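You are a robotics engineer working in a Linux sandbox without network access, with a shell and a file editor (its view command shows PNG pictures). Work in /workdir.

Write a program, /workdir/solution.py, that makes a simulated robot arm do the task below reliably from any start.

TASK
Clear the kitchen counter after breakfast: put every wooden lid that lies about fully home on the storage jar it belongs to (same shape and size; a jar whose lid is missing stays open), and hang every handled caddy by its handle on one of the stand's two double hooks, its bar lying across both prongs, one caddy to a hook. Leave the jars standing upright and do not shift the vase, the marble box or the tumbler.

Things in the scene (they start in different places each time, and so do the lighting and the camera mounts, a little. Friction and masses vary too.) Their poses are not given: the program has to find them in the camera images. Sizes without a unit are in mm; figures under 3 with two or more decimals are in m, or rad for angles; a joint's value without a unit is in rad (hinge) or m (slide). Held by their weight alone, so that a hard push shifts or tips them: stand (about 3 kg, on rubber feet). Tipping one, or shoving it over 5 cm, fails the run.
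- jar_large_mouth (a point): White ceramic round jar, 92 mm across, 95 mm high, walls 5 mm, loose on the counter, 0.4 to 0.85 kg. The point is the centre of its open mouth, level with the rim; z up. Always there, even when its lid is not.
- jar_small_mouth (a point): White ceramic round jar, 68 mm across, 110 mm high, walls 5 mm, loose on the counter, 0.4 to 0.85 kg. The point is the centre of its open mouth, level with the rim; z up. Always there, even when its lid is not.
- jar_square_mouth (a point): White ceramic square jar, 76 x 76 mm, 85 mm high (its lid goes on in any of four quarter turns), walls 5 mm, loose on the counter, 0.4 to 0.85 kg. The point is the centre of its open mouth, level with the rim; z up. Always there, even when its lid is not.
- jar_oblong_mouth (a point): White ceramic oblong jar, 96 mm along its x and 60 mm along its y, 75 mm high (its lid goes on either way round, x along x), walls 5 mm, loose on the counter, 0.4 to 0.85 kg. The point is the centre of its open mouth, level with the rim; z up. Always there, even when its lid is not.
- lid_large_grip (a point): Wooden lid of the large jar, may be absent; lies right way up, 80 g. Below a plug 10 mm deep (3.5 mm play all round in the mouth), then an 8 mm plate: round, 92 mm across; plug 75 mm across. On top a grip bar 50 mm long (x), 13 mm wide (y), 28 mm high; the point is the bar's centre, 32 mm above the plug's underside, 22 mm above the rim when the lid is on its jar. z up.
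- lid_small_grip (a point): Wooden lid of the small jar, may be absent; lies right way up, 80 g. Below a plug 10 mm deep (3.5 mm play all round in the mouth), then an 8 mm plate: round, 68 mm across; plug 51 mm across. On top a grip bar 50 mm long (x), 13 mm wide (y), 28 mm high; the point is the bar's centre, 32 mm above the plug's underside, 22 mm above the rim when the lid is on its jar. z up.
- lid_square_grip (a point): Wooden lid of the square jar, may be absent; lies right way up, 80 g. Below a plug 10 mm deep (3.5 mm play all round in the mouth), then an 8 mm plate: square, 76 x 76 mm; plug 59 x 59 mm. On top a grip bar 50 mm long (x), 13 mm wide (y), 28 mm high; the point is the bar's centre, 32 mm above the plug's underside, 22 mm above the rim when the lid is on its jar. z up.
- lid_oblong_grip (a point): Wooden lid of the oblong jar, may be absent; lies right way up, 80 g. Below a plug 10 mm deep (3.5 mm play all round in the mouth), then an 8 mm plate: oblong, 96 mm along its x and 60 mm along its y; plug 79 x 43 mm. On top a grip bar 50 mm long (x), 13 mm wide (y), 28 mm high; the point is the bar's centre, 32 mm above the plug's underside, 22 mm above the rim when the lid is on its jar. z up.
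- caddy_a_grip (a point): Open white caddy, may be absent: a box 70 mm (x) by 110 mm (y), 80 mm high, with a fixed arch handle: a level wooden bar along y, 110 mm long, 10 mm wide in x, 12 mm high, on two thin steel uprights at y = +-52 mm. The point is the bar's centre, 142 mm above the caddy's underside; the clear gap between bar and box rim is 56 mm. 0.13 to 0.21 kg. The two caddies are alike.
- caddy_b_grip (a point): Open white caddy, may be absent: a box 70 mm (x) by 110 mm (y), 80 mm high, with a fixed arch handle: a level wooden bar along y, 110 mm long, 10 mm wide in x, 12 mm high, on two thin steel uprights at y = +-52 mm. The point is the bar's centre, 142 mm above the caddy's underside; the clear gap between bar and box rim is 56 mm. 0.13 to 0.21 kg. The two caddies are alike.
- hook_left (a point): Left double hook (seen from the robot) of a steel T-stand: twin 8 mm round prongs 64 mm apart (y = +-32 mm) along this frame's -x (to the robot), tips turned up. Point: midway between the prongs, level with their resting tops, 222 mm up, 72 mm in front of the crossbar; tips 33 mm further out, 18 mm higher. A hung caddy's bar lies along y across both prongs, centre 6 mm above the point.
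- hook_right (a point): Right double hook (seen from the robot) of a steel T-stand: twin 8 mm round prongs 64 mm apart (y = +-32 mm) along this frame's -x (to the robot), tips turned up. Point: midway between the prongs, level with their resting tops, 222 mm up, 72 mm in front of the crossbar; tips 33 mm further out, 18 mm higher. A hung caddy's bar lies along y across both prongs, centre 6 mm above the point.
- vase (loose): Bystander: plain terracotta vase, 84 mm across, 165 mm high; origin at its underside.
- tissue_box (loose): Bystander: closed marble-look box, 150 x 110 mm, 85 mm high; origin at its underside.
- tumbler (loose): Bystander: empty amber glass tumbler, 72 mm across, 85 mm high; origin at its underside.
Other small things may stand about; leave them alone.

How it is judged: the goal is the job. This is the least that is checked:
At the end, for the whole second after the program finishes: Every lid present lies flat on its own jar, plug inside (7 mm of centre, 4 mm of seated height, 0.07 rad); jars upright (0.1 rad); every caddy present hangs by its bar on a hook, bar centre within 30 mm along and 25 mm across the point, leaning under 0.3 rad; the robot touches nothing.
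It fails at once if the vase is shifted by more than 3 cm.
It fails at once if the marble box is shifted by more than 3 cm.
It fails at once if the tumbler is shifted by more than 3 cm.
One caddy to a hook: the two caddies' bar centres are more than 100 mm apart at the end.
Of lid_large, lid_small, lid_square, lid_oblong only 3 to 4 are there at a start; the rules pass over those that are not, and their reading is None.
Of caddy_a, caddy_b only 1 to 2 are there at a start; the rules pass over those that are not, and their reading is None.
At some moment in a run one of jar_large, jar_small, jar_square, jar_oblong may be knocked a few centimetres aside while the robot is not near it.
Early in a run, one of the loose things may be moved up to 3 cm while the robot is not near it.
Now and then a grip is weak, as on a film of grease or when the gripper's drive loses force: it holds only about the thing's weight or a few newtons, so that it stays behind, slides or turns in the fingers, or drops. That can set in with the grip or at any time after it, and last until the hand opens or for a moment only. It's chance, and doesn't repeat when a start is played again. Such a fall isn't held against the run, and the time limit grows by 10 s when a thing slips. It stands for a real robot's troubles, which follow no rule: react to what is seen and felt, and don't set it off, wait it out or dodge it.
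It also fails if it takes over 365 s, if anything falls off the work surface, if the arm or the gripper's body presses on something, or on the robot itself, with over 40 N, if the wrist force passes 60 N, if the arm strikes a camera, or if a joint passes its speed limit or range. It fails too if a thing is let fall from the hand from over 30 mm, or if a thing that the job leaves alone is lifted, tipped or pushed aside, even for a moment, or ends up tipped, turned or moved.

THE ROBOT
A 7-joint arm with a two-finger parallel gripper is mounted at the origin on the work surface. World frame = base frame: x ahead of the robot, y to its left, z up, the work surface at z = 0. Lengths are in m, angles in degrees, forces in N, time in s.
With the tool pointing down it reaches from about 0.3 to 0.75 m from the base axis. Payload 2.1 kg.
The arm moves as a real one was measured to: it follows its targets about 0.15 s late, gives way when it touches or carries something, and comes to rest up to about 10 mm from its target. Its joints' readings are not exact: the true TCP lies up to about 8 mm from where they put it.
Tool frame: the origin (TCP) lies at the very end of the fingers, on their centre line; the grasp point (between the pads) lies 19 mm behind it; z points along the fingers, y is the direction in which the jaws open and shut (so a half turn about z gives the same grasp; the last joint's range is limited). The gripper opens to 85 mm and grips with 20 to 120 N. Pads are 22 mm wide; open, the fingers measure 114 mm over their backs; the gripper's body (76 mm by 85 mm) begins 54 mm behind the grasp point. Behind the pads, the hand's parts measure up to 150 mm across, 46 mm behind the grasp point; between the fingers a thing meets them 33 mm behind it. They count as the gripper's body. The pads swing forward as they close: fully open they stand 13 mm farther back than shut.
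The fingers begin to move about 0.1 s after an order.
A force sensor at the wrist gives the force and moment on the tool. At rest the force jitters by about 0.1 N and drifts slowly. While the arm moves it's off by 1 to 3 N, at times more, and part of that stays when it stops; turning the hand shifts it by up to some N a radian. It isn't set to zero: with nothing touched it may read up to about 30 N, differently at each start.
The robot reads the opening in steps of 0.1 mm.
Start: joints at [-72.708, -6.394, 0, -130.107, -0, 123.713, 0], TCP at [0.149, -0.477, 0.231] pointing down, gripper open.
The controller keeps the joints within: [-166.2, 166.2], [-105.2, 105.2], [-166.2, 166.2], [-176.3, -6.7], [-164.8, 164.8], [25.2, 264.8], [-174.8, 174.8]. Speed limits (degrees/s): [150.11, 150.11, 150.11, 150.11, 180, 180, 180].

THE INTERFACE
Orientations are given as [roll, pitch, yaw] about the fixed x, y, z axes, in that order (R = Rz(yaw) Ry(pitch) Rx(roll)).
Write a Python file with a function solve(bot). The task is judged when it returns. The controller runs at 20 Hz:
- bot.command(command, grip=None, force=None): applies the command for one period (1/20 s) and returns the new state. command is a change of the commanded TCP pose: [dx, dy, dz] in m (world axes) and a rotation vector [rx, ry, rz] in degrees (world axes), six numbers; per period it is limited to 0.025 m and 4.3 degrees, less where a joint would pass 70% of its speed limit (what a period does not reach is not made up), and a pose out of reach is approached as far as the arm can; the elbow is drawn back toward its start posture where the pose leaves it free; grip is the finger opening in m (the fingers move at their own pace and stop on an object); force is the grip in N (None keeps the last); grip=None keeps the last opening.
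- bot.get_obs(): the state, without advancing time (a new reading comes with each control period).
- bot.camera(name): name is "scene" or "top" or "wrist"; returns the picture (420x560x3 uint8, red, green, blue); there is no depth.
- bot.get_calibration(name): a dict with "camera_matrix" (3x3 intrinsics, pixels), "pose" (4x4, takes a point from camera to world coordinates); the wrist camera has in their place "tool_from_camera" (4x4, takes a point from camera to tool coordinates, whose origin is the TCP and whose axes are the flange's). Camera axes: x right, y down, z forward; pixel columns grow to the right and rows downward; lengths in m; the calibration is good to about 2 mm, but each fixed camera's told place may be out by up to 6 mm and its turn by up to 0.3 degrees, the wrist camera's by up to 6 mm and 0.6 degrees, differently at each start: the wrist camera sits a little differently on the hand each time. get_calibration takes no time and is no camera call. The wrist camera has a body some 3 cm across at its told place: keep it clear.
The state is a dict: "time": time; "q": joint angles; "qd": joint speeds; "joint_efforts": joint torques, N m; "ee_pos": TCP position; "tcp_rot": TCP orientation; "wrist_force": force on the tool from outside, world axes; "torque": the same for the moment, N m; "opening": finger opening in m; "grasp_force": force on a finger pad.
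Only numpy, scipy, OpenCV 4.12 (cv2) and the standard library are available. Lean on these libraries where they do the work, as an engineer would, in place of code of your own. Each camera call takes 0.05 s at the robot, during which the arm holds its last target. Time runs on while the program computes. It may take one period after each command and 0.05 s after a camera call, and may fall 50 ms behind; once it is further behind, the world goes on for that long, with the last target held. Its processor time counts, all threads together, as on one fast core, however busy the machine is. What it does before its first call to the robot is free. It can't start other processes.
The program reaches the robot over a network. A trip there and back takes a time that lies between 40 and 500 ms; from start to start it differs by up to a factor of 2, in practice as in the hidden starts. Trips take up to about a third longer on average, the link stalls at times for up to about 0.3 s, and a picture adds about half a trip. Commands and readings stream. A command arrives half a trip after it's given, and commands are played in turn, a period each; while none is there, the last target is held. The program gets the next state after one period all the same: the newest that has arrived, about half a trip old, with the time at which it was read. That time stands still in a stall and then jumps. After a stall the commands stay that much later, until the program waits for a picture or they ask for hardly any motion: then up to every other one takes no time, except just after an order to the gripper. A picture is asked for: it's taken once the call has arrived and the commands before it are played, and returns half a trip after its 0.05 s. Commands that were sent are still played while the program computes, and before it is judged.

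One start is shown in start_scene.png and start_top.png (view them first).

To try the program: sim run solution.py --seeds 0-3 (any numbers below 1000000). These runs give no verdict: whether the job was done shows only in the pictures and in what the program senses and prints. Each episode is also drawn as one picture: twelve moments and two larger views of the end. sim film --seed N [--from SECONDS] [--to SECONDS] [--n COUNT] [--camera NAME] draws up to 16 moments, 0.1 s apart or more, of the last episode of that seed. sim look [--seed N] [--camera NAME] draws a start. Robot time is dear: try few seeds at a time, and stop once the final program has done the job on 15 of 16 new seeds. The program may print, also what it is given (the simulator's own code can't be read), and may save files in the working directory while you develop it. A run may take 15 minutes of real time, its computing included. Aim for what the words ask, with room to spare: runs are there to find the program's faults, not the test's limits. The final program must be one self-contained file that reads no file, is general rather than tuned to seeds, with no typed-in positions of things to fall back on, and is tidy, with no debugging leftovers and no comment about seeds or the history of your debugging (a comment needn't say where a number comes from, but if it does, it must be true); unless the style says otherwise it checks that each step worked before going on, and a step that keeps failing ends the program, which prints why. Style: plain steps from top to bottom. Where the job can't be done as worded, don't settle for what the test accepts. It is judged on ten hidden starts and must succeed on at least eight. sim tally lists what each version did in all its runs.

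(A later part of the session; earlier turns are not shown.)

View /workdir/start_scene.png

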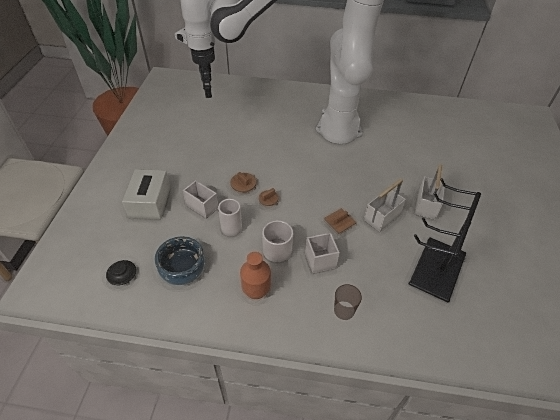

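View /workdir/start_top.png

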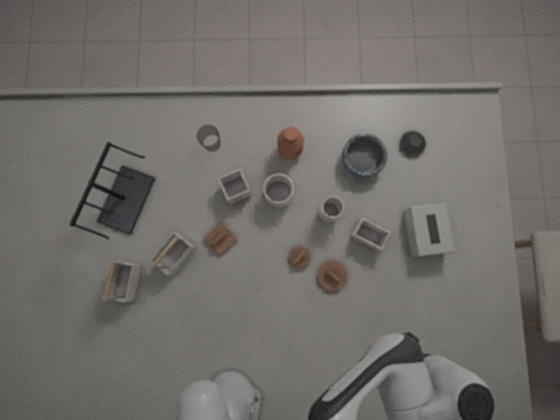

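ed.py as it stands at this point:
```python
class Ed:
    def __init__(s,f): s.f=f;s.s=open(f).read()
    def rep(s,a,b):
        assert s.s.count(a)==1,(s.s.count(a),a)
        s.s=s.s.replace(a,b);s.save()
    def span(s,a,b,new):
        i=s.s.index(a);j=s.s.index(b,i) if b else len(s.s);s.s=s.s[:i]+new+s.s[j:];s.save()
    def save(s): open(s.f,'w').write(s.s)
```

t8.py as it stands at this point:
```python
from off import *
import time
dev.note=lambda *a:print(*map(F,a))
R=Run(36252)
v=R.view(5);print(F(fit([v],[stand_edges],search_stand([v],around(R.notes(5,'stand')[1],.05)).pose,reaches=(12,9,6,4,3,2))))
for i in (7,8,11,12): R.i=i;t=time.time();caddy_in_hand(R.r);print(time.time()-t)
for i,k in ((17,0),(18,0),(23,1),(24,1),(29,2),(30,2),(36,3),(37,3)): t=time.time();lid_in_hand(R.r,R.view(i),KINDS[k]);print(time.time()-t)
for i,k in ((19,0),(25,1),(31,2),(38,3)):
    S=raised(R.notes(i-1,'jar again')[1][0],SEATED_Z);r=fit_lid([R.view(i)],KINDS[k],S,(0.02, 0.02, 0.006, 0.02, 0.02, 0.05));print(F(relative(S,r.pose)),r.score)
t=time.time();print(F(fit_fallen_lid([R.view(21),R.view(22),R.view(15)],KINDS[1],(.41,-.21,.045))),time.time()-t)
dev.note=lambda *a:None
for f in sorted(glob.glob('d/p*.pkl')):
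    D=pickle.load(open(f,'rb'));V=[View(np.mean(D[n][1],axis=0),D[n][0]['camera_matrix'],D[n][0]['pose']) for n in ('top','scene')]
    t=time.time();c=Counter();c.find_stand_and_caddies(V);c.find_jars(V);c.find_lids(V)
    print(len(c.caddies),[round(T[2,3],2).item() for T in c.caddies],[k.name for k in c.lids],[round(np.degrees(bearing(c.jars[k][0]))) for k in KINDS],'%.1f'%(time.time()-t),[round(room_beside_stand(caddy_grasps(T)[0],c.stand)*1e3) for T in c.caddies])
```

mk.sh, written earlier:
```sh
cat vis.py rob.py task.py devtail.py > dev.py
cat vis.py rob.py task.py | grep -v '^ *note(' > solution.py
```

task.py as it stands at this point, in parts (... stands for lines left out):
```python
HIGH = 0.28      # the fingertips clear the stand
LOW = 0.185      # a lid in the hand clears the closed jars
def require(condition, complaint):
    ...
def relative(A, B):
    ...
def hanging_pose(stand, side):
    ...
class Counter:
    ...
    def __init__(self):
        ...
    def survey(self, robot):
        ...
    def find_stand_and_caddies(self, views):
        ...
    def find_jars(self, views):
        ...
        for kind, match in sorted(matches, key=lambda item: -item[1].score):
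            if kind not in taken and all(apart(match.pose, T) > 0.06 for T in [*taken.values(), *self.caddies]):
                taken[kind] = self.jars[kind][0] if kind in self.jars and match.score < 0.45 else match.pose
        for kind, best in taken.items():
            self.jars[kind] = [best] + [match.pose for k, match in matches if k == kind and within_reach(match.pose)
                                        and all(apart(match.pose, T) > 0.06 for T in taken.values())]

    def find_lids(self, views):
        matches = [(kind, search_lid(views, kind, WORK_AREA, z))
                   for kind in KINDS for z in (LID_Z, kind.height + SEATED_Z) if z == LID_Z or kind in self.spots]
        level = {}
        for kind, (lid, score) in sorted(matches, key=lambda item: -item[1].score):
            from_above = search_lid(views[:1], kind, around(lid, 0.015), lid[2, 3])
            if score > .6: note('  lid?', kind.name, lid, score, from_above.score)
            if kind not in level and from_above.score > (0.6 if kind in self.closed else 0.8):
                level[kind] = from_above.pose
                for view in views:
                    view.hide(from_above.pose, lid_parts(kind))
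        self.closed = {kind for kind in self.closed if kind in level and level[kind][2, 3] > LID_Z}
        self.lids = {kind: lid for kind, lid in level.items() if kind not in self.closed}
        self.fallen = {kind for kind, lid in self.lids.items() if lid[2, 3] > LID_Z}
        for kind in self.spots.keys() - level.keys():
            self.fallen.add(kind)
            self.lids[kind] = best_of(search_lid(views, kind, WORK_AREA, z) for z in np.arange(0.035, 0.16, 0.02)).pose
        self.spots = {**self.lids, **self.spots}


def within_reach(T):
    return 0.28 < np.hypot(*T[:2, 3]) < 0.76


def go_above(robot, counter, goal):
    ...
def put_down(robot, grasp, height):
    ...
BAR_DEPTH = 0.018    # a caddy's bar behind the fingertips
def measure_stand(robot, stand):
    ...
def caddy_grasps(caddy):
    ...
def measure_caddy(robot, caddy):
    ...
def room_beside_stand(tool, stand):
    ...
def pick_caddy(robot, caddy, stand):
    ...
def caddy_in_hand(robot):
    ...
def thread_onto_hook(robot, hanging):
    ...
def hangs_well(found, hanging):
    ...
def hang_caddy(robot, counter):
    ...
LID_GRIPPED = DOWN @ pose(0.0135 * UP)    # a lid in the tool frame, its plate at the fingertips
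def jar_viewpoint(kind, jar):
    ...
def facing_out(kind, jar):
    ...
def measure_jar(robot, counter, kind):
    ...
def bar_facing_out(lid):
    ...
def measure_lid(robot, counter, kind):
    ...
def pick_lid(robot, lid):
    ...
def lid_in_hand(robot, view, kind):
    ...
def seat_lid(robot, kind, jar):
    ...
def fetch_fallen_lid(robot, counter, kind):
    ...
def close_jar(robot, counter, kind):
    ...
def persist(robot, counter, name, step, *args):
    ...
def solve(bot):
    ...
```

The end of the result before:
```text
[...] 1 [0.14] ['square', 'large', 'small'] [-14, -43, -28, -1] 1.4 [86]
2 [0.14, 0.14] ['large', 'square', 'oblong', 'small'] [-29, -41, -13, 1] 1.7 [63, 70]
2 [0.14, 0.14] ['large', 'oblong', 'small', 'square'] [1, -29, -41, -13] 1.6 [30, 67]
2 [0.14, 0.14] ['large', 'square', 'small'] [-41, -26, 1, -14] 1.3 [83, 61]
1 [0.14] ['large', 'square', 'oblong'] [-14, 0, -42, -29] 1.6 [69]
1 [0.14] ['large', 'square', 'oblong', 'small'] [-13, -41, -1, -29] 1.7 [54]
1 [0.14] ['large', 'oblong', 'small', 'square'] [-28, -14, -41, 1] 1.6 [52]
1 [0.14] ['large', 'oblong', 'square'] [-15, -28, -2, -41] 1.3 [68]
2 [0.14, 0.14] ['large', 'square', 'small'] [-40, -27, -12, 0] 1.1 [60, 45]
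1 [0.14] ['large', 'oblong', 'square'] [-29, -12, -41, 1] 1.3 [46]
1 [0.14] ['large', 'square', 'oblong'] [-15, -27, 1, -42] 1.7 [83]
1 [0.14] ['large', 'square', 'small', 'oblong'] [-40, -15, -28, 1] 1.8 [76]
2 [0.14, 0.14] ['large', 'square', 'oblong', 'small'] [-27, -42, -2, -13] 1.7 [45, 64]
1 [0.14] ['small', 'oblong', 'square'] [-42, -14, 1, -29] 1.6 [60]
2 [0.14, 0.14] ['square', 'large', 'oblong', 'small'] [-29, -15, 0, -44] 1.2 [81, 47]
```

```bash
cd /workdir; python3 - <<'E'
from ed import Ed
t=Ed('task.py')
t.span("    def find_lids","        self.closed = {kind for",'''    def find_lids(self, views):
        """The top camera tells a lid's shape; the scene camera, unless dazzled, its height."""
        matches = []
        for kind in KINDS:
            for z in (LID_Z, kind.height + SEATED_Z) if kind in self.spots else (LID_Z,):
                lid, shape = search_lid(views[:1], kind, WORK_AREA, z)
                height = search_lid(views[1:], kind, around(lid, 0.018), z).score
                expected = self.jars[kind][0] if kind in self.closed else self.spots.get(kind, lid)
                as_expected = apart(lid, expected) < 0.02 and (z > LID_Z) == (kind in self.closed)
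                if shape > .6 and (height > .3 or as_expected): note('  lid?', kind.name, lid, shape, height, as_expected)
                if within_reach(lid) and shape > 0.8 and (height > 0.55 or as_expected):
                    matches.append((shape + 0.1 * height, kind, lid))
        level = {}
        for _, kind, lid in sorted(matches, key=lambda match: -match[0]):
            if kind not in level and all(apart(lid, other) > 0.04 for other in level.values()):
                level[kind] = lid
                for view in views:
                    view.hide(lid, [slab(kind, -0.006, (-LID_Z, -0.014))])
''')
E
sh mk.sh; python3 t8.py | tail -16 | cut -c1-70; cat > go.sh <<'E'
sh mk.sh; sim run dev.py --seeds $1 > out.txt; cat out.txt
E
rm d/r_*.txt; time sh go.sh 4-7; for f in $(grep -o 'd/r_[0-9]*' out.txt); do echo == $f; cat $f.txt; done | cut -c1-190 | head -230
```

```text
2 [0.14, 0.14] ['small', 'oblong', 'large', 'square'] [-14, -27, -41, 
1 [0.14] ['large', 'square', 'small'] [-14, -43, -28, -1] 1.4 [86]
2 [0.14, 0.14] ['large', 'square', 'small', 'oblong'] [-29, -41, -13, 
2 [0.14, 0.14] ['large', 'small', 'oblong', 'square'] [1, -29, -41, -1
2 [0.14, 0.14] ['large', 'small', 'square'] [-41, -26, 1, -14] 1.4 [83
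1 [0.14] ['large', 'oblong', 'square'] [-14, 0, -42, -29] 1.4 [69]
1 [0.14] ['small', 'large', 'square', 'oblong'] [-13, -41, -1, -29] 1.
1 [0.14] ['small', 'large', 'oblong', 'square'] [-28, -14, -41, 1] 1.4
1 [0.14] ['square', 'large', 'oblong'] [-15, -28, -2, -41] 1.4 [68]
2 [0.14, 0.14] ['large', 'small', 'square'] [-40, -27, -12, 0] 1.4 [60
1 [0.14] ['large', 'oblong', 'square'] [-29, -12, -41, 1] 1.4 [46]
1 [0.14] ['large', 'oblong', 'square'] [-15, -27, 1, -42] 1.2 [83]
1 [0.14] ['large', 'oblong', 'small', 'square'] [-40, -15, -28, 1] 1.3
2 [0.14, 0.14] ['large', 'oblong', 'square', 'small'] [-27, -42, -2, -
1 [0.14] ['small', 'square', 'oblong', 'large'] [-42, -14, 1, -29] 1.6
2 [0.14, 0.14] ['large', 'square', 'small', 'oblong'] [-29, -15, 0, -4
seed 4: ran (137.62 s, 4.42 s of it while the program computed)
  peaks (forces smoothed over 0.04 s; joint_speed as a share of its limit): {'wrist_N': 15.67, 'joint_speed': 0.42}
  printed:
    71 s, closing the small jar: the fingers closed to 36 mm, not on the bar
    91 s, closing the small jar: the fingers closed to 36 mm, not on the bar
    111 s, closing the small jar: the fingers closed to 36 mm, not on the bar
    131 s, closing the small jar: the fingers closed to 36 mm, not on the bar
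    Giving up: closing the small jar: the fingers closed to 36 mm, not on the bar
    d/r_33912
seed 5: ran (135.53 s, 4.35 s of it while the program computed)
  peaks (forces smoothed over 0.04 s; joint_speed as a share of its limit): {'wrist_N': 15.28, 'joint_speed': 0.43}
  printed:
    71 s, closing the large jar: the fingers closed to 36 mm, not on the bar
    90 s, closing the large jar: the fingers closed to 36 mm, not on the bar
    110 s, closing the large jar: the fingers closed to 36 mm, not on the bar
    129 s, closing the large jar: the fingers closed to 36 mm, not on the bar
    Giving up: closing the large jar: the fingers closed to 36 mm, not on the bar
    d/r_34801
seed 6: ran (110.62 s, 4.03 s of it while the program computed)
  peaks (forces smoothed over 0.04 s; joint_speed as a share of its limit): {'wrist_N': 18.09, 'joint_speed': 0.51}
  printed:
    45 s, closing the square jar: the fingers closed to 36 mm, not on the bar
    65 s, closing the square jar: the fingers closed to 36 mm, not on the bar
    84 s, closing the square jar: the fingers closed to 36 mm, not on the bar
    104 s, closing the square jar: the fingers closed to 36 mm, not on the bar
    Giving up: closing the square jar: the fingers closed to 36 mm, not on the bar
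    d/r_37518
seed 7: ran (144.93 s, 4.72 s of it while the program computed)
  peaks (forces smoothed over 0.04 s; joint_speed as a share of its limit): {'wrist_N': 11.73, 'joint_speed': 0.45}
  printed:
    72 s, closing the oblong jar: the fingers closed to 36 mm, not on the bar
    94 s, closing the oblong jar: the fingers closed to 36 mm, not on the bar
    115 s, closing the oblong jar: the fingers closed to 36 mm, not on the bar
    136 s, closing the oblong jar: the fingers closed to 36 mm, not on the bar
    Giving up: closing the oblong jar: the fingers closed to 36 mm, not on the bar
    d/r_33486
seed 4 drawn, picture: /workdir/pics/film_21_4.png
seed 5 drawn, picture: /workdir/pics/film_21_5.png
seed 6 drawn, picture: /workdir/pics/film_21_6.png
seed 7 drawn, picture: /workdir/pics/film_21_7.png
4 run
== d/r_33912
0.2 #0 pads [-0.3 -0.8 6.7 y-0.3 t0.0]~0.77
1.6 #4 hooks [556.0 290.0 222.0 y60.0 t0.0]~0.75 [606.6 269.5 228.0 y155.0 t0.0]~0.09 [516.4 324.5 228.0 y155.0 t0.0]~0.13
2.1 #4   lid? large [421.0 -218.0 32.0 y0.0 t0.0] 0.984 0.088 True
2.1 #4   lid? small [466.0 40.0 32.0 y0.0 t0.0] 0.980 0.920 True
2.2 #4   lid? square [457.0 -80.0 32.0 y80.0 t0.0] 0.980 0.707 True
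2.2 #4   lid? oblong [340.0 -308.0 32.0 y25.0 t0.0] 0.959 0.805 True
2.2 #4 survey set() [430.0 181.0 142.0 y50.0 t0.0] small [466.0 40.0 32.0 y0.0 t0.0] square [457.0 -80.0 32.0 y80.0 t0.0] oblong [340.0 -308.0 32.0 y25.0 t0.0] large [421.0 -218.0 32.0 y0.0 
8.4 #5 stand [556.0 290.0 222.0 y60.0 t0.0] [563.8 290.1 229.6 y57.5 t0.0]~0.64
11.9 #6 caddy [430.0 181.0 142.0 y50.0 t0.0] [446.0 176.0 142.0 y50.0 t0.0]~0.97 [444.1 176.2 145.1 y49.9 t0.0]~0.52 [442.9 177.2 145.7 y49.7 t1.5]~0.53
11.9 #6 grasp [444.1 176.2 127.1 y-40.1 t0.0] 0.063
20.2 #7 held [432.0 248.3 267.5 y57.1 t2.4]~0.41 [-5.2 -0.2 19.1 y90.1 t0.6]
27.3 #7 touch True True [0.5 2.5 -0.2 y-0.0 t0.3]
30.2 #8 hung [495.1 336.7 233.2 y58.2 t2.9]~0.39 [2.4 -2.0 -2.4 y0.7 t2.9]
30.2 #8 square
33.7 #9 jar [619.0 7.0 85.0 y80.0 t0.0] [633.0 7.0 85.0 y80.0 t0.0]~0.77 [632.3 8.0 91.4 y81.2 t0.0]~0.75
36.0 #10 lid [457.0 -80.0 32.0 y80.0 t0.0] [470.0 -85.0 32.0 y80.0 t0.0]~0.97 [466.9 -83.7 40.5 y80.1 t0.0]~0.53
39.0 #11 lid [466.9 -83.7 40.5 y-99.9 t0.0] [467.9 -82.7 32.0 y80.0 t0.0]~0.97 [467.4 -81.3 42.2 y79.8 t0.0]~0.62
45.5 #11 plate True [-0.4 -0.5 -21.4 y0.0 t0.3]
51.3 #12 held [-0.4 0.2 13.2 y0.2 t0.0]~0.86 [-0.4 0.3 13.1 y0.2 t0.0]~0.88
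51.3 #12 jar again [631.8 8.0 91.3 y-8.8 t0.0]~0.73 [-0.6 -0.1 -0.0 y0.0 t0.0]
56.6 #12 seat True [-0.7 -0.4 -1.3 y0.1 t0.3]
59.6 #13 on jar [632.6 5.7 114.4 y-9.5 t1.2]~0.40 [1.2 -2.1 1.1 y-0.7 t1.2]
59.6 #13 small
61.3 #14 jar [613.0 -149.0 110.0 y0.0 t0.0] [629.0 -155.0 110.0 y0.0 t0.0]~0.80 [628.3 -154.0 114.8 y-0.0 t0.0]~0.70
63.5 #15 lid [466.0 40.0 32.0 y0.0 t0.0] [476.0 38.0 32.0 y0.0 t0.0]~0.97 [476.7 37.1 40.7 y176.5 t0.0]~0.63
64.9 #16 lid [476.7 37.1 40.7 y-3.5 t0.0] [477.7 38.1 32.0 y0.0 t0.0]~0.96 [476.7 38.0 39.2 y179.1 t0.0]~0.71
71.3 #16 plate True [0.9 -0.1 -18.7 y-0.1 t0.1]
71.3 #16 FAIL closing the small jar: the fingers closed to 36 mm, not on the bar [477.5 38.0 20.6 y-0.9 t0.1]
75.9 #20 hooks [553.8 292.1 222.0 y60.0 t0.0]~0.67 [670.4 247.6 228.0 y145.0 t0.0]~0.07 [481.2 338.6 228.0 y60.0 t0.0]~0.90
76.3 #20   lid? large [421.0 -218.0 32.0 y0.0 t0.0] 0.984 0.116 True
76.3 #20   lid? small [469.0 40.0 32.0 y0.0 t0.0] 0.982 0.943 True
76.5 #20   lid? square [622.0 -8.0 107.0 y80.0 t0.0] 0.969 0.951 True
76.6 #20   lid? oblong [340.0 -308.0 32.0 y25.0 t0.0] 0.959 0.807 True
76.6 #20 survey {1} small [469.0 40.0 32.0 y0.0 t0.0] oblong [340.0 -308.0 32.0 y25.0 t0.0] large [421.0 -218.0 32.0 y0.0 t0.0] []
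76.6 #20 small
80.9 #21 jar [628.3 -154.0 114.8 y-13.8 t0.0] [628.3 -156.0 110.0 y0.0 t0.0]~0.82 [628.3 -154.9 114.7 y-0.0 t0.0]~0.74
83.2 #22 lid [469.0 40.0 32.0 y0.0 t0.0] [479.0 41.0 32.0 y0.0 t0.0]~0.97 [479.4 39.4 39.0 y-0.1 t0.0]~0.76
84.7 #23 lid [479.4 39.4 39.0 y-0.1 t0.0] [480.4 37.4 32.0 y0.0 t0.0]~0.96 [479.5 40.2 38.9 y-0.9 t0.0]~0.72
90.8 #23 plate True [0.4 -0.4 -18.2 y0.1 t0.2]
90.9 #23 FAIL closing the small jar: the fingers closed to 36 mm, not on the bar [479.8 39.8 20.6 y-0.8 t0.2]
95.4 #27 hooks [555.8 294.1 222.0 y60.0 t0.0]~0.64 [672.4 249.6 228.0 y145.0 t0.0]~0.08 [483.2 337.6 228.0 y60.0 t0.0]~0.90
95.8 #27   lid? large [421.0 -218.0 32.0 y0.0 t0.0] 0.984 0.087 True
95.8 #27   lid? small [472.0 43.0 32.0 y0.0 t0.0] 0.982 0.939 True
96.0 #27   lid? square [622.0 -8.0 107.0 y80.0 t0.0] 0.969 0.951 True
96.1 #27   lid? oblong [340.0 -311.0 32.0 y30.0 t0.0] 0.950 0.807 True
96.2 #27 survey {1} small [472.0 43.0 32.0 y0.0 t0.0] oblong [340.0 -311.0 32.0 y30.0 t0.0] large [421.0 -218.0 32.0 y0.0 t0.0] []
96.2 #27 small
100.6 #28 jar [628.3 -154.9 114.7 y-13.9 t0.0] [628.3 -154.9 110.0 y0.0 t0.0]~0.88 [628.4 -154.6 114.1 y-0.0 t0.0]~0.69
103.0 #29 lid [472.0 43.0 32.0 y0.0 t0.0] [482.0 41.0 32.0 y0.0 t0.0]~0.96 [481.9 41.4 39.5 y-179.2 t0.0]~0.76
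104.5 #30 lid [481.9 41.4 39.5 y0.8 t0.0] [482.9 39.4 32.0 y0.0 t0.0]~0.96 [481.8 41.7 38.8 y-0.0 t0.0]~0.68
110.8 #30 plate True [0.2 -0.1 -18.2 y-0.0 t0.1]
110.9 #30 FAIL closing the small jar: the fingers closed to 36 mm, not on the bar [482.0 41.6 20.6 y-0.1 t0.1]
115.6 #34 hooks [553.8 292.1 222.0 y60.0 t0.0]~0.67 [670.4 247.6 228.0 y145.0 t0.0]~0.07 [481.2 338.6 228.0 y60.0 t0.0]~0.90
116.0 #34   lid? large [421.0 -218.0 32.0 y0.0 t0.0] 0.984 0.087 True
116.0 #34   lid? small [475.0 46.0 32.0 y0.0 t0.0] 0.981 0.938 True
116.2 #34   lid? square [622.0 -8.0 107.0 y80.0 t0.0] 0.968 0.948 True
116.2 #34   lid? oblong [340.0 -308.0 32.0 y25.0 t0.0] 0.959 0.814 True
116.3 #34 survey {1} small [475.0 46.0 32.0 y0.0 t0.0] oblong [340.0 -308.0 32.0 y25.0 t0.0] large [421.0 -218.0 32.0 y0.0 t0.0] []
116.3 #34 small
120.5 #35 jar [628.4 -154.6 114.1 y-13.8 t0.0] [628.4 -154.6 110.0 y0.0 t0.0]~0.87 [628.3 -154.9 114.9 y-0.0 t0.0]~0.68
122.8 #36 lid [475.0 46.0 32.0 y0.0 t0.0] [485.0 44.0 32.0 y0.0 t0.0]~0.96 [484.7 43.3 39.6 y1.5 t0.0]~0.74
124.3 #37 lid [484.7 43.3 39.6 y1.5 t0.0] [485.7 41.3 32.0 y0.0 t0.0]~0.96 [484.6 43.8 39.8 y1.0 t0.0]~0.70
130.6 #37 plate True [0.8 -0.4 -19.1 y0.1 t0.2]
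130.7 #37 FAIL closing the small jar: the fingers closed to 36 mm, not on the bar [485.5 43.4 20.7 y1.1 t0.2]
135.3 #41 hooks [555.8 294.1 222.0 y60.0 t0.0]~0.64 [672.4 249.6 228.0 y145.0 t0.0]~0.07 [483.2 337.6 228.0 y60.0 t0.0]~0.90
135.9 #41   lid? large [421.0 -218.0 32.0 y0.0 t0.0] 0.985 0.087 True
135.9 #41   lid? small [478.0 46.0 32.0 y0.0 t0.0] 0.980 0.941 True
136.0 #41   lid? square [622.0 -8.0 107.0 y80.0 t0.0] 0.969 0.950 True
136.1 #41   lid? oblong [340.0 -311.0 32.0 y30.0 t0.0] 0.950 0.807 True
136.2 #41 survey {1} small [478.0 46.0 32.0 y0.0 t0.0] oblong [340.0 -311.0 32.0 y30.0 t0.0] large [421.0 -218.0 32.0 y0.0 t0.0] []
== d/r_34801
0.4 #0 pads [-3.3 -2.2 4.5 y0.2 t0.0]~0.84
1.7 #4 hooks [556.0 302.0 222.0 y65.0 t0.0]~0.71 [676.0 309.1 228.0 y65.0 t0.0]~0.12 [432.0 290.9 228.0 y60.0 t0.0]~0.34
2.1 #4   lid? large [454.0 -80.0 32.0 y0.0 t0.0] 0.980 0.908 True
2.1 #4   lid? small [472.0 25.0 32.0 y0.0 t0.0] 0.980 0.855 True
2.2 #4   lid? square [352.0 -323.0 32.0 y5.0 t0.0] 0.939 0.814 True
2.3 #4   lid? oblong [430.0 -221.0 32.0 y155.0 t0.0] 0.968 0.918 True
2.3 #4 survey set() [352.0 313.0 142.0 y60.0 t0.0] [418.0 187.0 142.0 y35.0 t0.0] large [454.0 -80.0 32.0 y0.0 t0.0] small [472.0 25.0 32.0 y0.0 t0.0] oblong [430.0 -221.0 32.0 y155.0 t0.0] 
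8.3 #5 stand [556.0 302.0 222.0 y65.0 t0.0] [562.2 301.2 229.4 y62.2 t0.0]~0.60
12.4 #6 caddy [418.0 187.0 142.0 y35.0 t0.0] [428.0 185.0 142.0 y35.0 t0.0]~0.99 [427.0 186.4 146.3 y34.6 t0.0]~0.63 [425.6 187.9 146.5 y34.5 t1.8]~0.63
12.4 #6 grasp [427.0 186.4 128.3 y-55.4 t0.0] 0.068
21.7 #7 held [587.2 168.3 257.9 y60.6 t2.8]~0.73 [-4.0 0.3 9.8 y90.0 t0.7]
29.0 #7 touch True True [2.0 3.1 -1.0 y-0.0 t0.2]
32.0 #8 hung [639.3 263.2 237.2 y62.2 t0.4]~0.55 [2.3 -0.9 1.8 y-0.1 t0.4]
35.2 #9 stand [562.2 301.2 229.4 y62.2 t0.0] [562.2 300.1 229.6 y62.2 t0.0]~0.62
38.6 #10 caddy [352.0 313.0 142.0 y60.0 t0.0] [359.0 317.0 142.0 y60.0 t0.0]~0.98 [358.0 317.0 145.3 y60.2 t0.0]~0.64 [356.7 317.3 145.8 y60.1 t1.0]~0.65
38.6 #10 grasp [358.0 317.0 127.3 y-29.8 t0.0] 0.031
48.1 #11 held [435.1 249.9 265.3 y61.3 t2.5]~0.61 [-3.2 0.4 17.0 y90.1 t0.2]
55.6 #11 touch True True [0.1 2.2 -3.0 y-0.1 t0.2]
58.5 #12 hung [487.7 340.9 233.8 y62.1 t1.6]~0.56 [1.5 -0.1 -1.8 y-0.1 t1.6]
58.5 #12 large
61.9 #13 jar [625.0 16.0 95.0 y0.0 t0.0] [633.0 16.0 95.0 y0.0 t0.0]~0.88 [632.4 15.5 99.3 y-0.0 t0.0]~0.73
63.9 #14 lid [454.0 -80.0 32.0 y0.0 t0.0] [461.0 -85.0 32.0 y0.0 t0.0]~0.97 [459.2 -85.6 38.3 y98.9 t0.0]~0.71
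66.3 #15 lid [459.2 -85.6 38.3 y-81.1 t0.0] [460.2 -84.6 32.0 y0.0 t0.0]~0.97 [460.2 -84.8 37.4 y98.9 t0.0]~0.66
71.2 #15 plate True [-0.0 -0.3 -16.8 y-0.7 t0.2]
71.2 #15 FAIL closing the large jar: the fingers closed to 36 mm, not on the bar [459.9 -84.8 20.7 y-81.8 t0.2]
75.4 #19 hooks [556.2 302.1 222.0 y65.0 t0.0]~0.70 [634.2 261.2 228.0 y65.0 t0.0]~0.91 [480.1 339.0 228.0 y65.0 t0.0]~0.89
75.9 #19   lid? large [460.0 -83.0 32.0 y0.0 t0.0] 0.973 0.918 True
75.9 #19   lid? small [472.0 25.0 32.0 y0.0 t0.0] 0.978 0.862 True
76.0 #19   lid? square [352.0 -323.0 32.0 y10.0 t0.0] 0.949 0.813 True
76.1 #19   lid? oblong [430.0 -221.0 32.0 y155.0 t0.0] 0.968 0.916 True
76.2 #19 survey {1, -1} large [460.0 -83.0 32.0 y0.0 t0.0] small [472.0 25.0 32.0 y0.0 t0.0] oblong [430.0 -221.0 32.0 y155.0 t0.0] square [352.0 -323.0 32.0 y10.0 t0.0] []
76.2 #19 large
80.9 #20 jar [625.0 16.0 95.0 y0.0 t0.0] [633.0 16.0 95.0 y0.0 t0.0]~0.77 [632.6 14.1 99.3 y-0.0 t0.0]~0.77
82.9 #21 lid [460.0 -83.0 32.0 y0.0 t0.0] [464.0 -85.0 32.0 y0.0 t0.0]~0.97 [463.5 -86.3 38.4 y99.8 t0.0]~0.67
85.3 #22 lid [463.5 -86.3 38.4 y-80.2 t0.0] [464.5 -85.3 32.0 y0.0 t0.0]~0.97 [464.4 -85.7 37.2 y99.8 t0.0]~0.70
90.2 #22 plate True [-1.2 0.0 -16.5 y-0.2 t0.2]
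90.3 #22 FAIL closing the large jar: the fingers closed to 36 mm, not on the bar [464.2 -84.5 20.7 y-80.4 t0.2]
94.4 #26 hooks [554.2 300.1 222.0 y65.0 t0.0]~0.69 [638.2 259.2 228.0 y65.0 t0.0]~0.90 [484.1 337.0 228.0 y65.0 t0.0]~0.89
95.0 #26   lid? large [463.0 -83.0 32.0 y0.0 t0.0] 0.978 0.925 True
95.1 #26   lid? small [472.0 25.0 32.0 y0.0 t0.0] 0.978 0.862 True
95.1 #26   lid? square [352.0 -323.0 32.0 y10.0 t0.0] 0.950 0.820 True
95.3 #26   lid? oblong [430.0 -221.0 32.0 y155.0 t0.0] 0.968 0.918 True
95.4 #26 survey {1, -1} large [463.0 -83.0 32.0 y0.0 t0.0] small [472.0 25.0 32.0 y0.0 t0.0] oblong [430.0 -221.0 32.0 y155.0 t0.0] square [352.0 -323.0 32.0 y10.0 t0.0] []
95.4 #26 large
100.5 #27 jar [625.0 16.0 95.0 y0.0 t0.0] [635.0 16.0 95.0 y0.0 t0.0]~0.75 [632.9 14.4 99.1 y-0.0 t0.0]~0.76
102.5 #28 lid [463.0 -83.0 32.0 y0.0 t0.0] [470.0 -85.0 32.0 y0.0 t0.0]~0.97 [467.7 -86.3 38.3 y102.4 t0.0]~0.74
104.9 #29 lid [467.7 -86.3 38.3 y-77.6 t0.0] [468.7 -85.3 32.0 y0.0 t0.0]~0.97 [468.5 -85.7 37.0 y101.3 t0.0]~0.71
110.4 #29 plate True [-1.2 -0.1 -16.4 y-0.4 t0.2]
110.5 #29 FAIL closing the large jar: the fingers closed to 36 mm, not on the bar [468.1 -84.6 20.7 y-79.1 t0.2]
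114.5 #33 hooks [556.2 302.1 222.0 y65.0 t0.0]~0.70 [634.2 261.2 228.0 y65.0 t0.0]~0.91 [480.1 339.0 228.0 y65.0 t0.0]~0.89
114.8 #33   lid? large [466.0 -83.0 32.0 y0.0 t0.0] 0.981 0.938 True
114.8 #33   lid? small [475.0 25.0 32.0 y0.0 t0.0] 0.977 0.862 True
115.0 #33   lid? square [352.0 -323.0 32.0 y10.0 t0.0] 0.950 0.815 True
115.1 #33   lid? oblong [430.0 -221.0 32.0 y155.0 t0.0] 0.968 0.917 True
115.1 #33 survey {1, -1} large [466.0 -83.0 32.0 y0.0 t0.0] small [475.0 25.0 32.0 y0.0 t0.0] oblong [430.0 -221.0 32.0 y155.0 t0.0] square [352.0 -323.0 32.0 y10.0 t0.0] []
115.1 #33 large
120.0 #34 jar [625.0 16.0 95.0 y0.0 t0.0] [633.0 16.0 95.0 y0.0 t0.0]~0.77 [632.7 14.0 99.0 y-0.0 t0.0]~0.70
121.8 #35 lid [466.0 -83.0 32.0 y0.0 t0.0] [473.0 -88.0 32.0 y0.0 t0.0]~0.97 [471.4 -87.5 39.4 y103.4 t0.0]~0.75
124.2 #36 lid [471.4 -87.5 39.4 y-76.6 t0.0] [472.4 -86.5 32.0 y0.0 t0.0]~0.97 [472.4 -86.4 37.2 y103.3 t0.0]~0.71
129.2 #36 plate True [-0.8 -0.1 -16.5 y-0.1 t0.2]
129.2 #36 FAIL closing the large jar: the fingers closed to 36 mm, not on the bar [472.1 -85.7 20.7 y-76.9 t0.2]
133.3 #40 hooks [554.2 300.1 222.0 y65.0 t0.0]~0.69 [632.2 262.2 228.0 y65.0 t0.0]~0.91 [484.1 337.0 228.0 y65.0 t0.0]~0.89
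133.6 #40   lid? large [469.0 -83.0 32.0 y0.0 t0.0] 0.984 0.949 True
133.6 #40   lid? small [472.0 25.0 32.0 y0.0 t0.0] 0.978 0.863 True
133.9 #40   lid? square [352.0 -323.0 32.0 y5.0 t0.0] 0.938 0.819 True
134.0 #40   lid? oblong [430.0 -221.0 32.0 y155.0 t0.0] 0.968 0.918 True
134.1 #40 survey {1, -1} large [469.0 -83.0 32.0 y0.0 t0.0] small [472.0 25.0 32.0 y0.0 t0.0] oblong [430.0 -221.0 32.0 y155.0 t0.0] square [352.0 -323.0 32.0 y5.0 t0.0] []
== d/r_37518
0.2 #0 pads [0.7 -2.5 -2.3 y-0.3 t0.0]~0.70
1.9 #4 hooks [572.0 306.0 222.0 y55.0 t0.0]~0.82 [627.6 288.2 228.0 y155.0 t0.0]~0.12 [494.4 376.8 228.0 y155.0 t0.0]~0.13
2.3 #4   lid? large [412.0 -212.0 32.0 y0.0 t0.0] 0.988 0.972 True
2.3 #4   lid? small [343.0 -305.0 32.0 y0.0 t0.0] 0.711 0.637 True
2.4 #4   lid? square [451.0 -83.0 32.0 y65.0 t0.0] 0.976 0.945 True
2.4 #4   lid? oblong [358.0 -317.0 32.0 y140.0 t0.0] 0.976 0.953 True
2.4 #4 survey set() [421.0 190.0 142.0 y70.0 t0.0] large [412.0 -212.0 32.0 y0.0 t0.0] oblong [358.0 -317.0 32.0 y140.0 t0.0] square [451.0 -83.0 32.0 y65.0 t0.0] []
8.6 #5 stand [572.0 306.0 222.0 y55.0 t0.0] [575.4 305.1 230.0 y54.5 t0.0]~0.55
11.7 #6 caddy [421.0 190.0 142.0 y70.0 t0.0] [434.0 191.0 142.0 y70.0 t0.0]~0.99 [433.5 189.8 146.5 y68.9 t0.0]~0.59 [432.6 190.5 145.9 y68.6 t1.2]~0.60
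11.7 #6 grasp [433.5 189.8 128.5 y-21.1 t0.0] 0.078
21.1 #7 held [443.0 270.3 264.9 y54.3 t2.2]~0.72 [-4.6 0.2 16.3 y89.9 t0.6]
28.3 #7 touch True True [-0.2 2.6 -1.9 y-0.0 t0.3]
31.5 #8 hung [509.0 354.8 233.8 y54.7 t1.4]~0.36 [1.9 -2.1 -2.2 y0.2 t1.4]
31.5 #8 square
34.9 #9 jar [610.0 13.0 85.0 y35.0 t0.0] [618.0 17.0 85.0 y35.0 t0.0]~0.83 [617.1 14.8 91.4 y35.1 t0.0]~0.77
37.3 #10 lid [451.0 -83.0 32.0 y65.0 t0.0] [458.0 -85.0 32.0 y70.0 t0.0]~0.97 [455.8 -86.1 41.7 y157.6 t0.0]~0.75
38.8 #11 lid [455.8 -86.1 41.7 y-22.4 t0.0] [459.8 -85.1 32.0 y70.0 t0.0]~0.97 [456.0 -85.2 39.7 y157.6 t0.0]~0.85
45.0 #11 plate True [-1.0 -0.2 -19.2 y0.1 t0.2]
45.1 #11 FAIL closing the square jar: the fingers closed to 36 mm, not on the bar [455.0 -85.0 20.5 y-22.3 t0.2]
49.5 #15 hooks [573.4 303.1 222.0 y55.0 t0.0]~0.76 [686.1 258.4 228.0 y140.0 t0.0]~0.12 [501.8 352.9 228.0 y55.0 t0.0]~0.88
50.0 #15   lid? large [412.0 -212.0 32.0 y0.0 t0.0] 0.987 0.971 True
50.1 #15   lid? small [343.0 -305.0 32.0 y0.0 t0.0] 0.711 0.639 True
50.1 #15   lid? square [451.0 -83.0 32.0 y65.0 t0.0] 0.976 0.965 True
50.3 #15   lid? oblong [358.0 -317.0 32.0 y140.0 t0.0] 0.977 0.953 True
50.3 #15 survey {1} large [412.0 -212.0 32.0 y0.0 t0.0] square [451.0 -83.0 32.0 y65.0 t0.0] oblong [358.0 -317.0 32.0 y140.0 t0.0] []
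50.3 #15 square
55.5 #16 jar [610.0 13.0 85.0 y35.0 t0.0] [618.0 15.0 85.0 y35.0 t0.0]~0.82 [617.5 13.7 90.9 y35.4 t0.0]~0.76
57.5 #17 lid [451.0 -83.0 32.0 y65.0 t0.0] [461.0 -85.0 32.0 y70.0 t0.0]~0.97 [459.0 -85.3 41.3 y158.4 t0.0]~0.73
59.0 #18 lid [459.0 -85.3 41.3 y-21.6 t0.0] [460.0 -84.3 32.0 y70.0 t0.0]~0.97 [459.2 -84.4 39.2 y158.6 t0.0]~0.89
64.9 #18 plate True [-1.4 0.7 -18.6 y-0.2 t0.2]
65.0 #18 FAIL closing the square jar: the fingers closed to 36 mm, not on the bar [458.2 -83.3 20.6 y-21.6 t0.2]
69.5 #22 hooks [571.4 305.1 222.0 y55.0 t0.0]~0.72 [675.1 245.4 228.0 y145.0 t0.0]~0.10 [496.8 354.9 228.0 y55.0 t0.0]~0.88
70.1 #22   lid? large [412.0 -212.0 32.0 y0.0 t0.0] 0.987 0.972 True
70.1 #22   lid? small [343.0 -305.0 32.0 y0.0 t0.0] 0.684 0.638 True
70.1 #22   lid? square [457.0 -80.0 32.0 y65.0 t0.0] 0.974 0.949 True
70.3 #22   lid? oblong [358.0 -317.0 32.0 y140.0 t0.0] 0.977 0.948 True
70.3 #22 survey {1} large [412.0 -212.0 32.0 y0.0 t0.0] oblong [358.0 -317.0 32.0 y140.0 t0.0] square [457.0 -80.0 32.0 y65.0 t0.0] []
70.3 #22 square
75.2 #23 jar [610.0 13.0 85.0 y35.0 t0.0] [618.0 15.0 85.0 y35.0 t0.0]~0.76 [617.5 13.3 91.4 y35.3 t0.0]~0.81
77.3 #24 lid [457.0 -80.0 32.0 y65.0 t0.0] [464.0 -82.0 32.0 y70.0 t0.0]~0.96 [461.8 -83.6 41.8 y158.9 t0.0]~0.76
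78.7 #25 lid [461.8 -83.6 41.8 y-21.1 t0.0] [462.8 -82.6 32.0 y70.0 t0.0]~0.97 [462.6 -82.8 38.7 y159.0 t0.0]~0.81
83.7 #25 plate True [-0.7 0.8 -18.1 y-0.4 t0.1]
83.8 #25 FAIL closing the square jar: the fingers closed to 36 mm, not on the bar [462.1 -81.7 20.6 y-21.3 t0.1]
88.1 #29 hooks [573.4 303.1 222.0 y55.0 t0.0]~0.76 [686.1 258.4 228.0 y140.0 t0.0]~0.11 [501.8 352.9 228.0 y55.0 t0.0]~0.88
88.5 #29   lid? large [412.0 -212.0 32.0 y0.0 t0.0] 0.987 0.972 True
88.6 #29   lid? small [343.0 -305.0 32.0 y0.0 t0.0] 0.712 0.643 True
88.6 #29   lid? square [457.0 -83.0 32.0 y75.0 t0.0] 0.974 0.947 True
88.8 #29   lid? oblong [358.0 -317.0 32.0 y140.0 t0.0] 0.976 0.952 True
88.8 #29 survey {1} large [412.0 -212.0 32.0 y0.0 t0.0] oblong [358.0 -317.0 32.0 y140.0 t0.0] square [457.0 -83.0 32.0 y75.0 t0.0] []
88.8 #29 square
94.1 #30 jar [610.0 13.0 85.0 y35.0 t0.0] [618.0 15.0 85.0 y35.0 t0.0]~0.79 [617.4 13.6 91.1 y35.3 t0.0]~0.71
96.2 #31 lid [457.0 -83.0 32.0 y75.0 t0.0] [467.0 -85.0 32.0 y70.0 t0.0]~0.96 [463.9 -83.7 41.3 y159.1 t0.0]~0.77
97.6 #32 lid [463.9 -83.7 41.3 y-20.9 t0.0] [467.9 -82.7 32.0 y70.0 t0.0]~0.97 [464.5 -82.7 38.6 y159.1 t0.0]~0.81
103.9 #32 plate True [-0.7 0.4 -17.9 y-0.1 t0.2]
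103.9 #32 FAIL closing the square jar: the fingers closed to 36 mm, not on the bar [463.9 -82.1 20.6 y-21.0 t0.2]
108.4 #36 hooks [571.4 305.1 222.0 y55.0 t0.0]~0.72 [684.1 257.4 228.0 y140.0 t0.0]~0.10 [496.8 354.9 228.0 y55.0 t0.0]~0.88
108.9 #36   lid? large [412.0 -212.0 32.0 y0.0 t0.0] 0.987 0.972 True
108.9 #36   lid? small [343.0 -305.0 32.0 y0.0 t0.0] 0.711 0.642 True
109.0 #36   lid? square [460.0 -80.0 32.0 y75.0 t0.0] 0.975 0.957 True
109.1 #36   lid? oblong [358.0 -317.0 32.0 y140.0 t0.0] 0.977 0.939 True
109.2 #36 survey {1} large [412.0 -212.0 32.0 y0.0 t0.0] square [460.0 -80.0 32.0 y75.0 t0.0] oblong [358.0 -317.0 32.0 y140.0 t0.0] []
== d/r_33486
0.3 #0 pads [0.5 0.9 0.1 y-0.2 t0.0]~0.79
2.2 #4 hooks [568.0 302.0 222.0 y55.0 t0.0]~0.71 [617.6 284.2 228.0 y155.0 t0.0]~0.07 [487.4 372.8 228.0 y155.0 t0.0]~0.10
2.6 #4   lid? large [418.0 -224.0 32.0 y0.0 t0.0] 0.968 0.960 True
2.6 #4   lid? small [457.0 -83.0 32.0 y0.0 t0.0] 0.985 0.884 True
2.7 #4   lid? square [352.0 -305.0 32.0 y5.0 t0.0] 0.970 0.943 True
2.8 #4   lid? oblong [466.0 28.0 32.0 y70.0 t0.0] 0.967 0.975 True
2.8 #4 survey set() [328.0 313.0 142.0 y70.0 t0.0] [412.0 178.0 142.0 y65.0 t0.0] small [457.0 -83.0 32.0 y0.0 t0.0] oblong [466.0 28.0 32.0 y70.0 t0.0] square [352.0 -305.0 32.0 y5.0 t0.0] 
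9.0 #5 stand [568.0 302.0 222.0 y55.0 t0.0] [575.6 300.0 229.3 y55.3 t0.0]~0.61
12.4 #6 caddy [412.0 178.0 142.0 y65.0 t0.0] [428.0 173.0 142.0 y65.0 t0.0]~0.99 [425.4 173.3 147.3 y66.1 t0.0]~0.58 [423.7 174.1 146.2 y66.1 t1.8]~0.63
12.4 #6 grasp [425.4 173.3 129.3 y-23.9 t0.0] 0.092
21.8 #7 held [584.6 163.8 261.2 y57.4 t2.1]~0.50 [-3.8 0.4 12.9 y90.2 t0.6]
29.1 #7 touch True True [1.4 2.6 -3.3 y-0.1 t0.1]
32.2 #8 hung [651.7 250.3 231.6 y55.5 t3.0]~0.41 [2.4 -5.9 -3.7 y0.1 t3.0]
35.3 #9 stand [575.6 300.0 229.3 y55.3 t0.0] [575.6 299.3 229.3 y55.3 t0.0]~0.63
38.3 #10 caddy [328.0 313.0 142.0 y70.0 t0.0] [347.0 311.0 142.0 y70.0 t0.0]~0.99 [344.6 311.4 146.2 y71.4 t0.0]~0.53 [343.0 311.7 145.9 y71.2 t1.7]~0.57
38.3 #10 grasp [344.6 311.4 128.2 y-18.6 t0.0] 0.067
47.3 #11 held [441.9 264.3 262.7 y57.4 t3.2]~0.55 [-6.2 0.4 14.5 y90.2 t1.4]
54.8 #11 touch True True [0.2 2.0 -2.5 y-0.2 t0.2]
58.0 #12 hung [512.2 345.0 233.7 y55.2 t1.5]~0.49 [1.5 -6.8 -1.7 y-0.1 t1.5]
58.0 #12 oblong
61.5 #13 jar [619.0 1.0 75.0 y20.0 t0.0] [629.0 -3.0 75.0 y20.0 t0.0]~0.89 [626.7 -3.8 81.0 y18.5 t0.0]~0.82
63.4 #14 lid [466.0 28.0 32.0 y70.0 t0.0] [476.0 29.0 32.0 y70.0 t0.0]~0.97 [472.0 27.0 46.0 y68.0 t0.0]~0.55
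65.7 #15 lid [472.0 27.0 46.0 y68.0 t0.0] [473.0 31.0 32.0 y70.0 t0.0]~0.97 [474.1 28.1 39.7 y68.7 t0.0]~0.65
72.0 #15 plate True [-0.9 0.2 -18.9 y0.3 t0.2]
72.0 #15 FAIL closing the oblong jar: the fingers closed to 36 mm, not on the bar [473.5 27.4 20.7 y69.1 t0.2]
77.9 #19 hooks [565.6 301.3 222.0 y55.0 t0.0]~0.70 [636.2 256.6 228.0 y55.0 t0.0]~0.93 [500.0 348.1 228.0 y55.0 t0.0]~0.91
78.4 #19   lid? large [418.0 -224.0 32.0 y0.0 t0.0] 0.968 0.959 True
78.5 #19   lid? small [457.0 -83.0 32.0 y0.0 t0.0] 0.986 0.883 True

real	3m36.978s
user	0m0.062s
sys	0m0.032s
```

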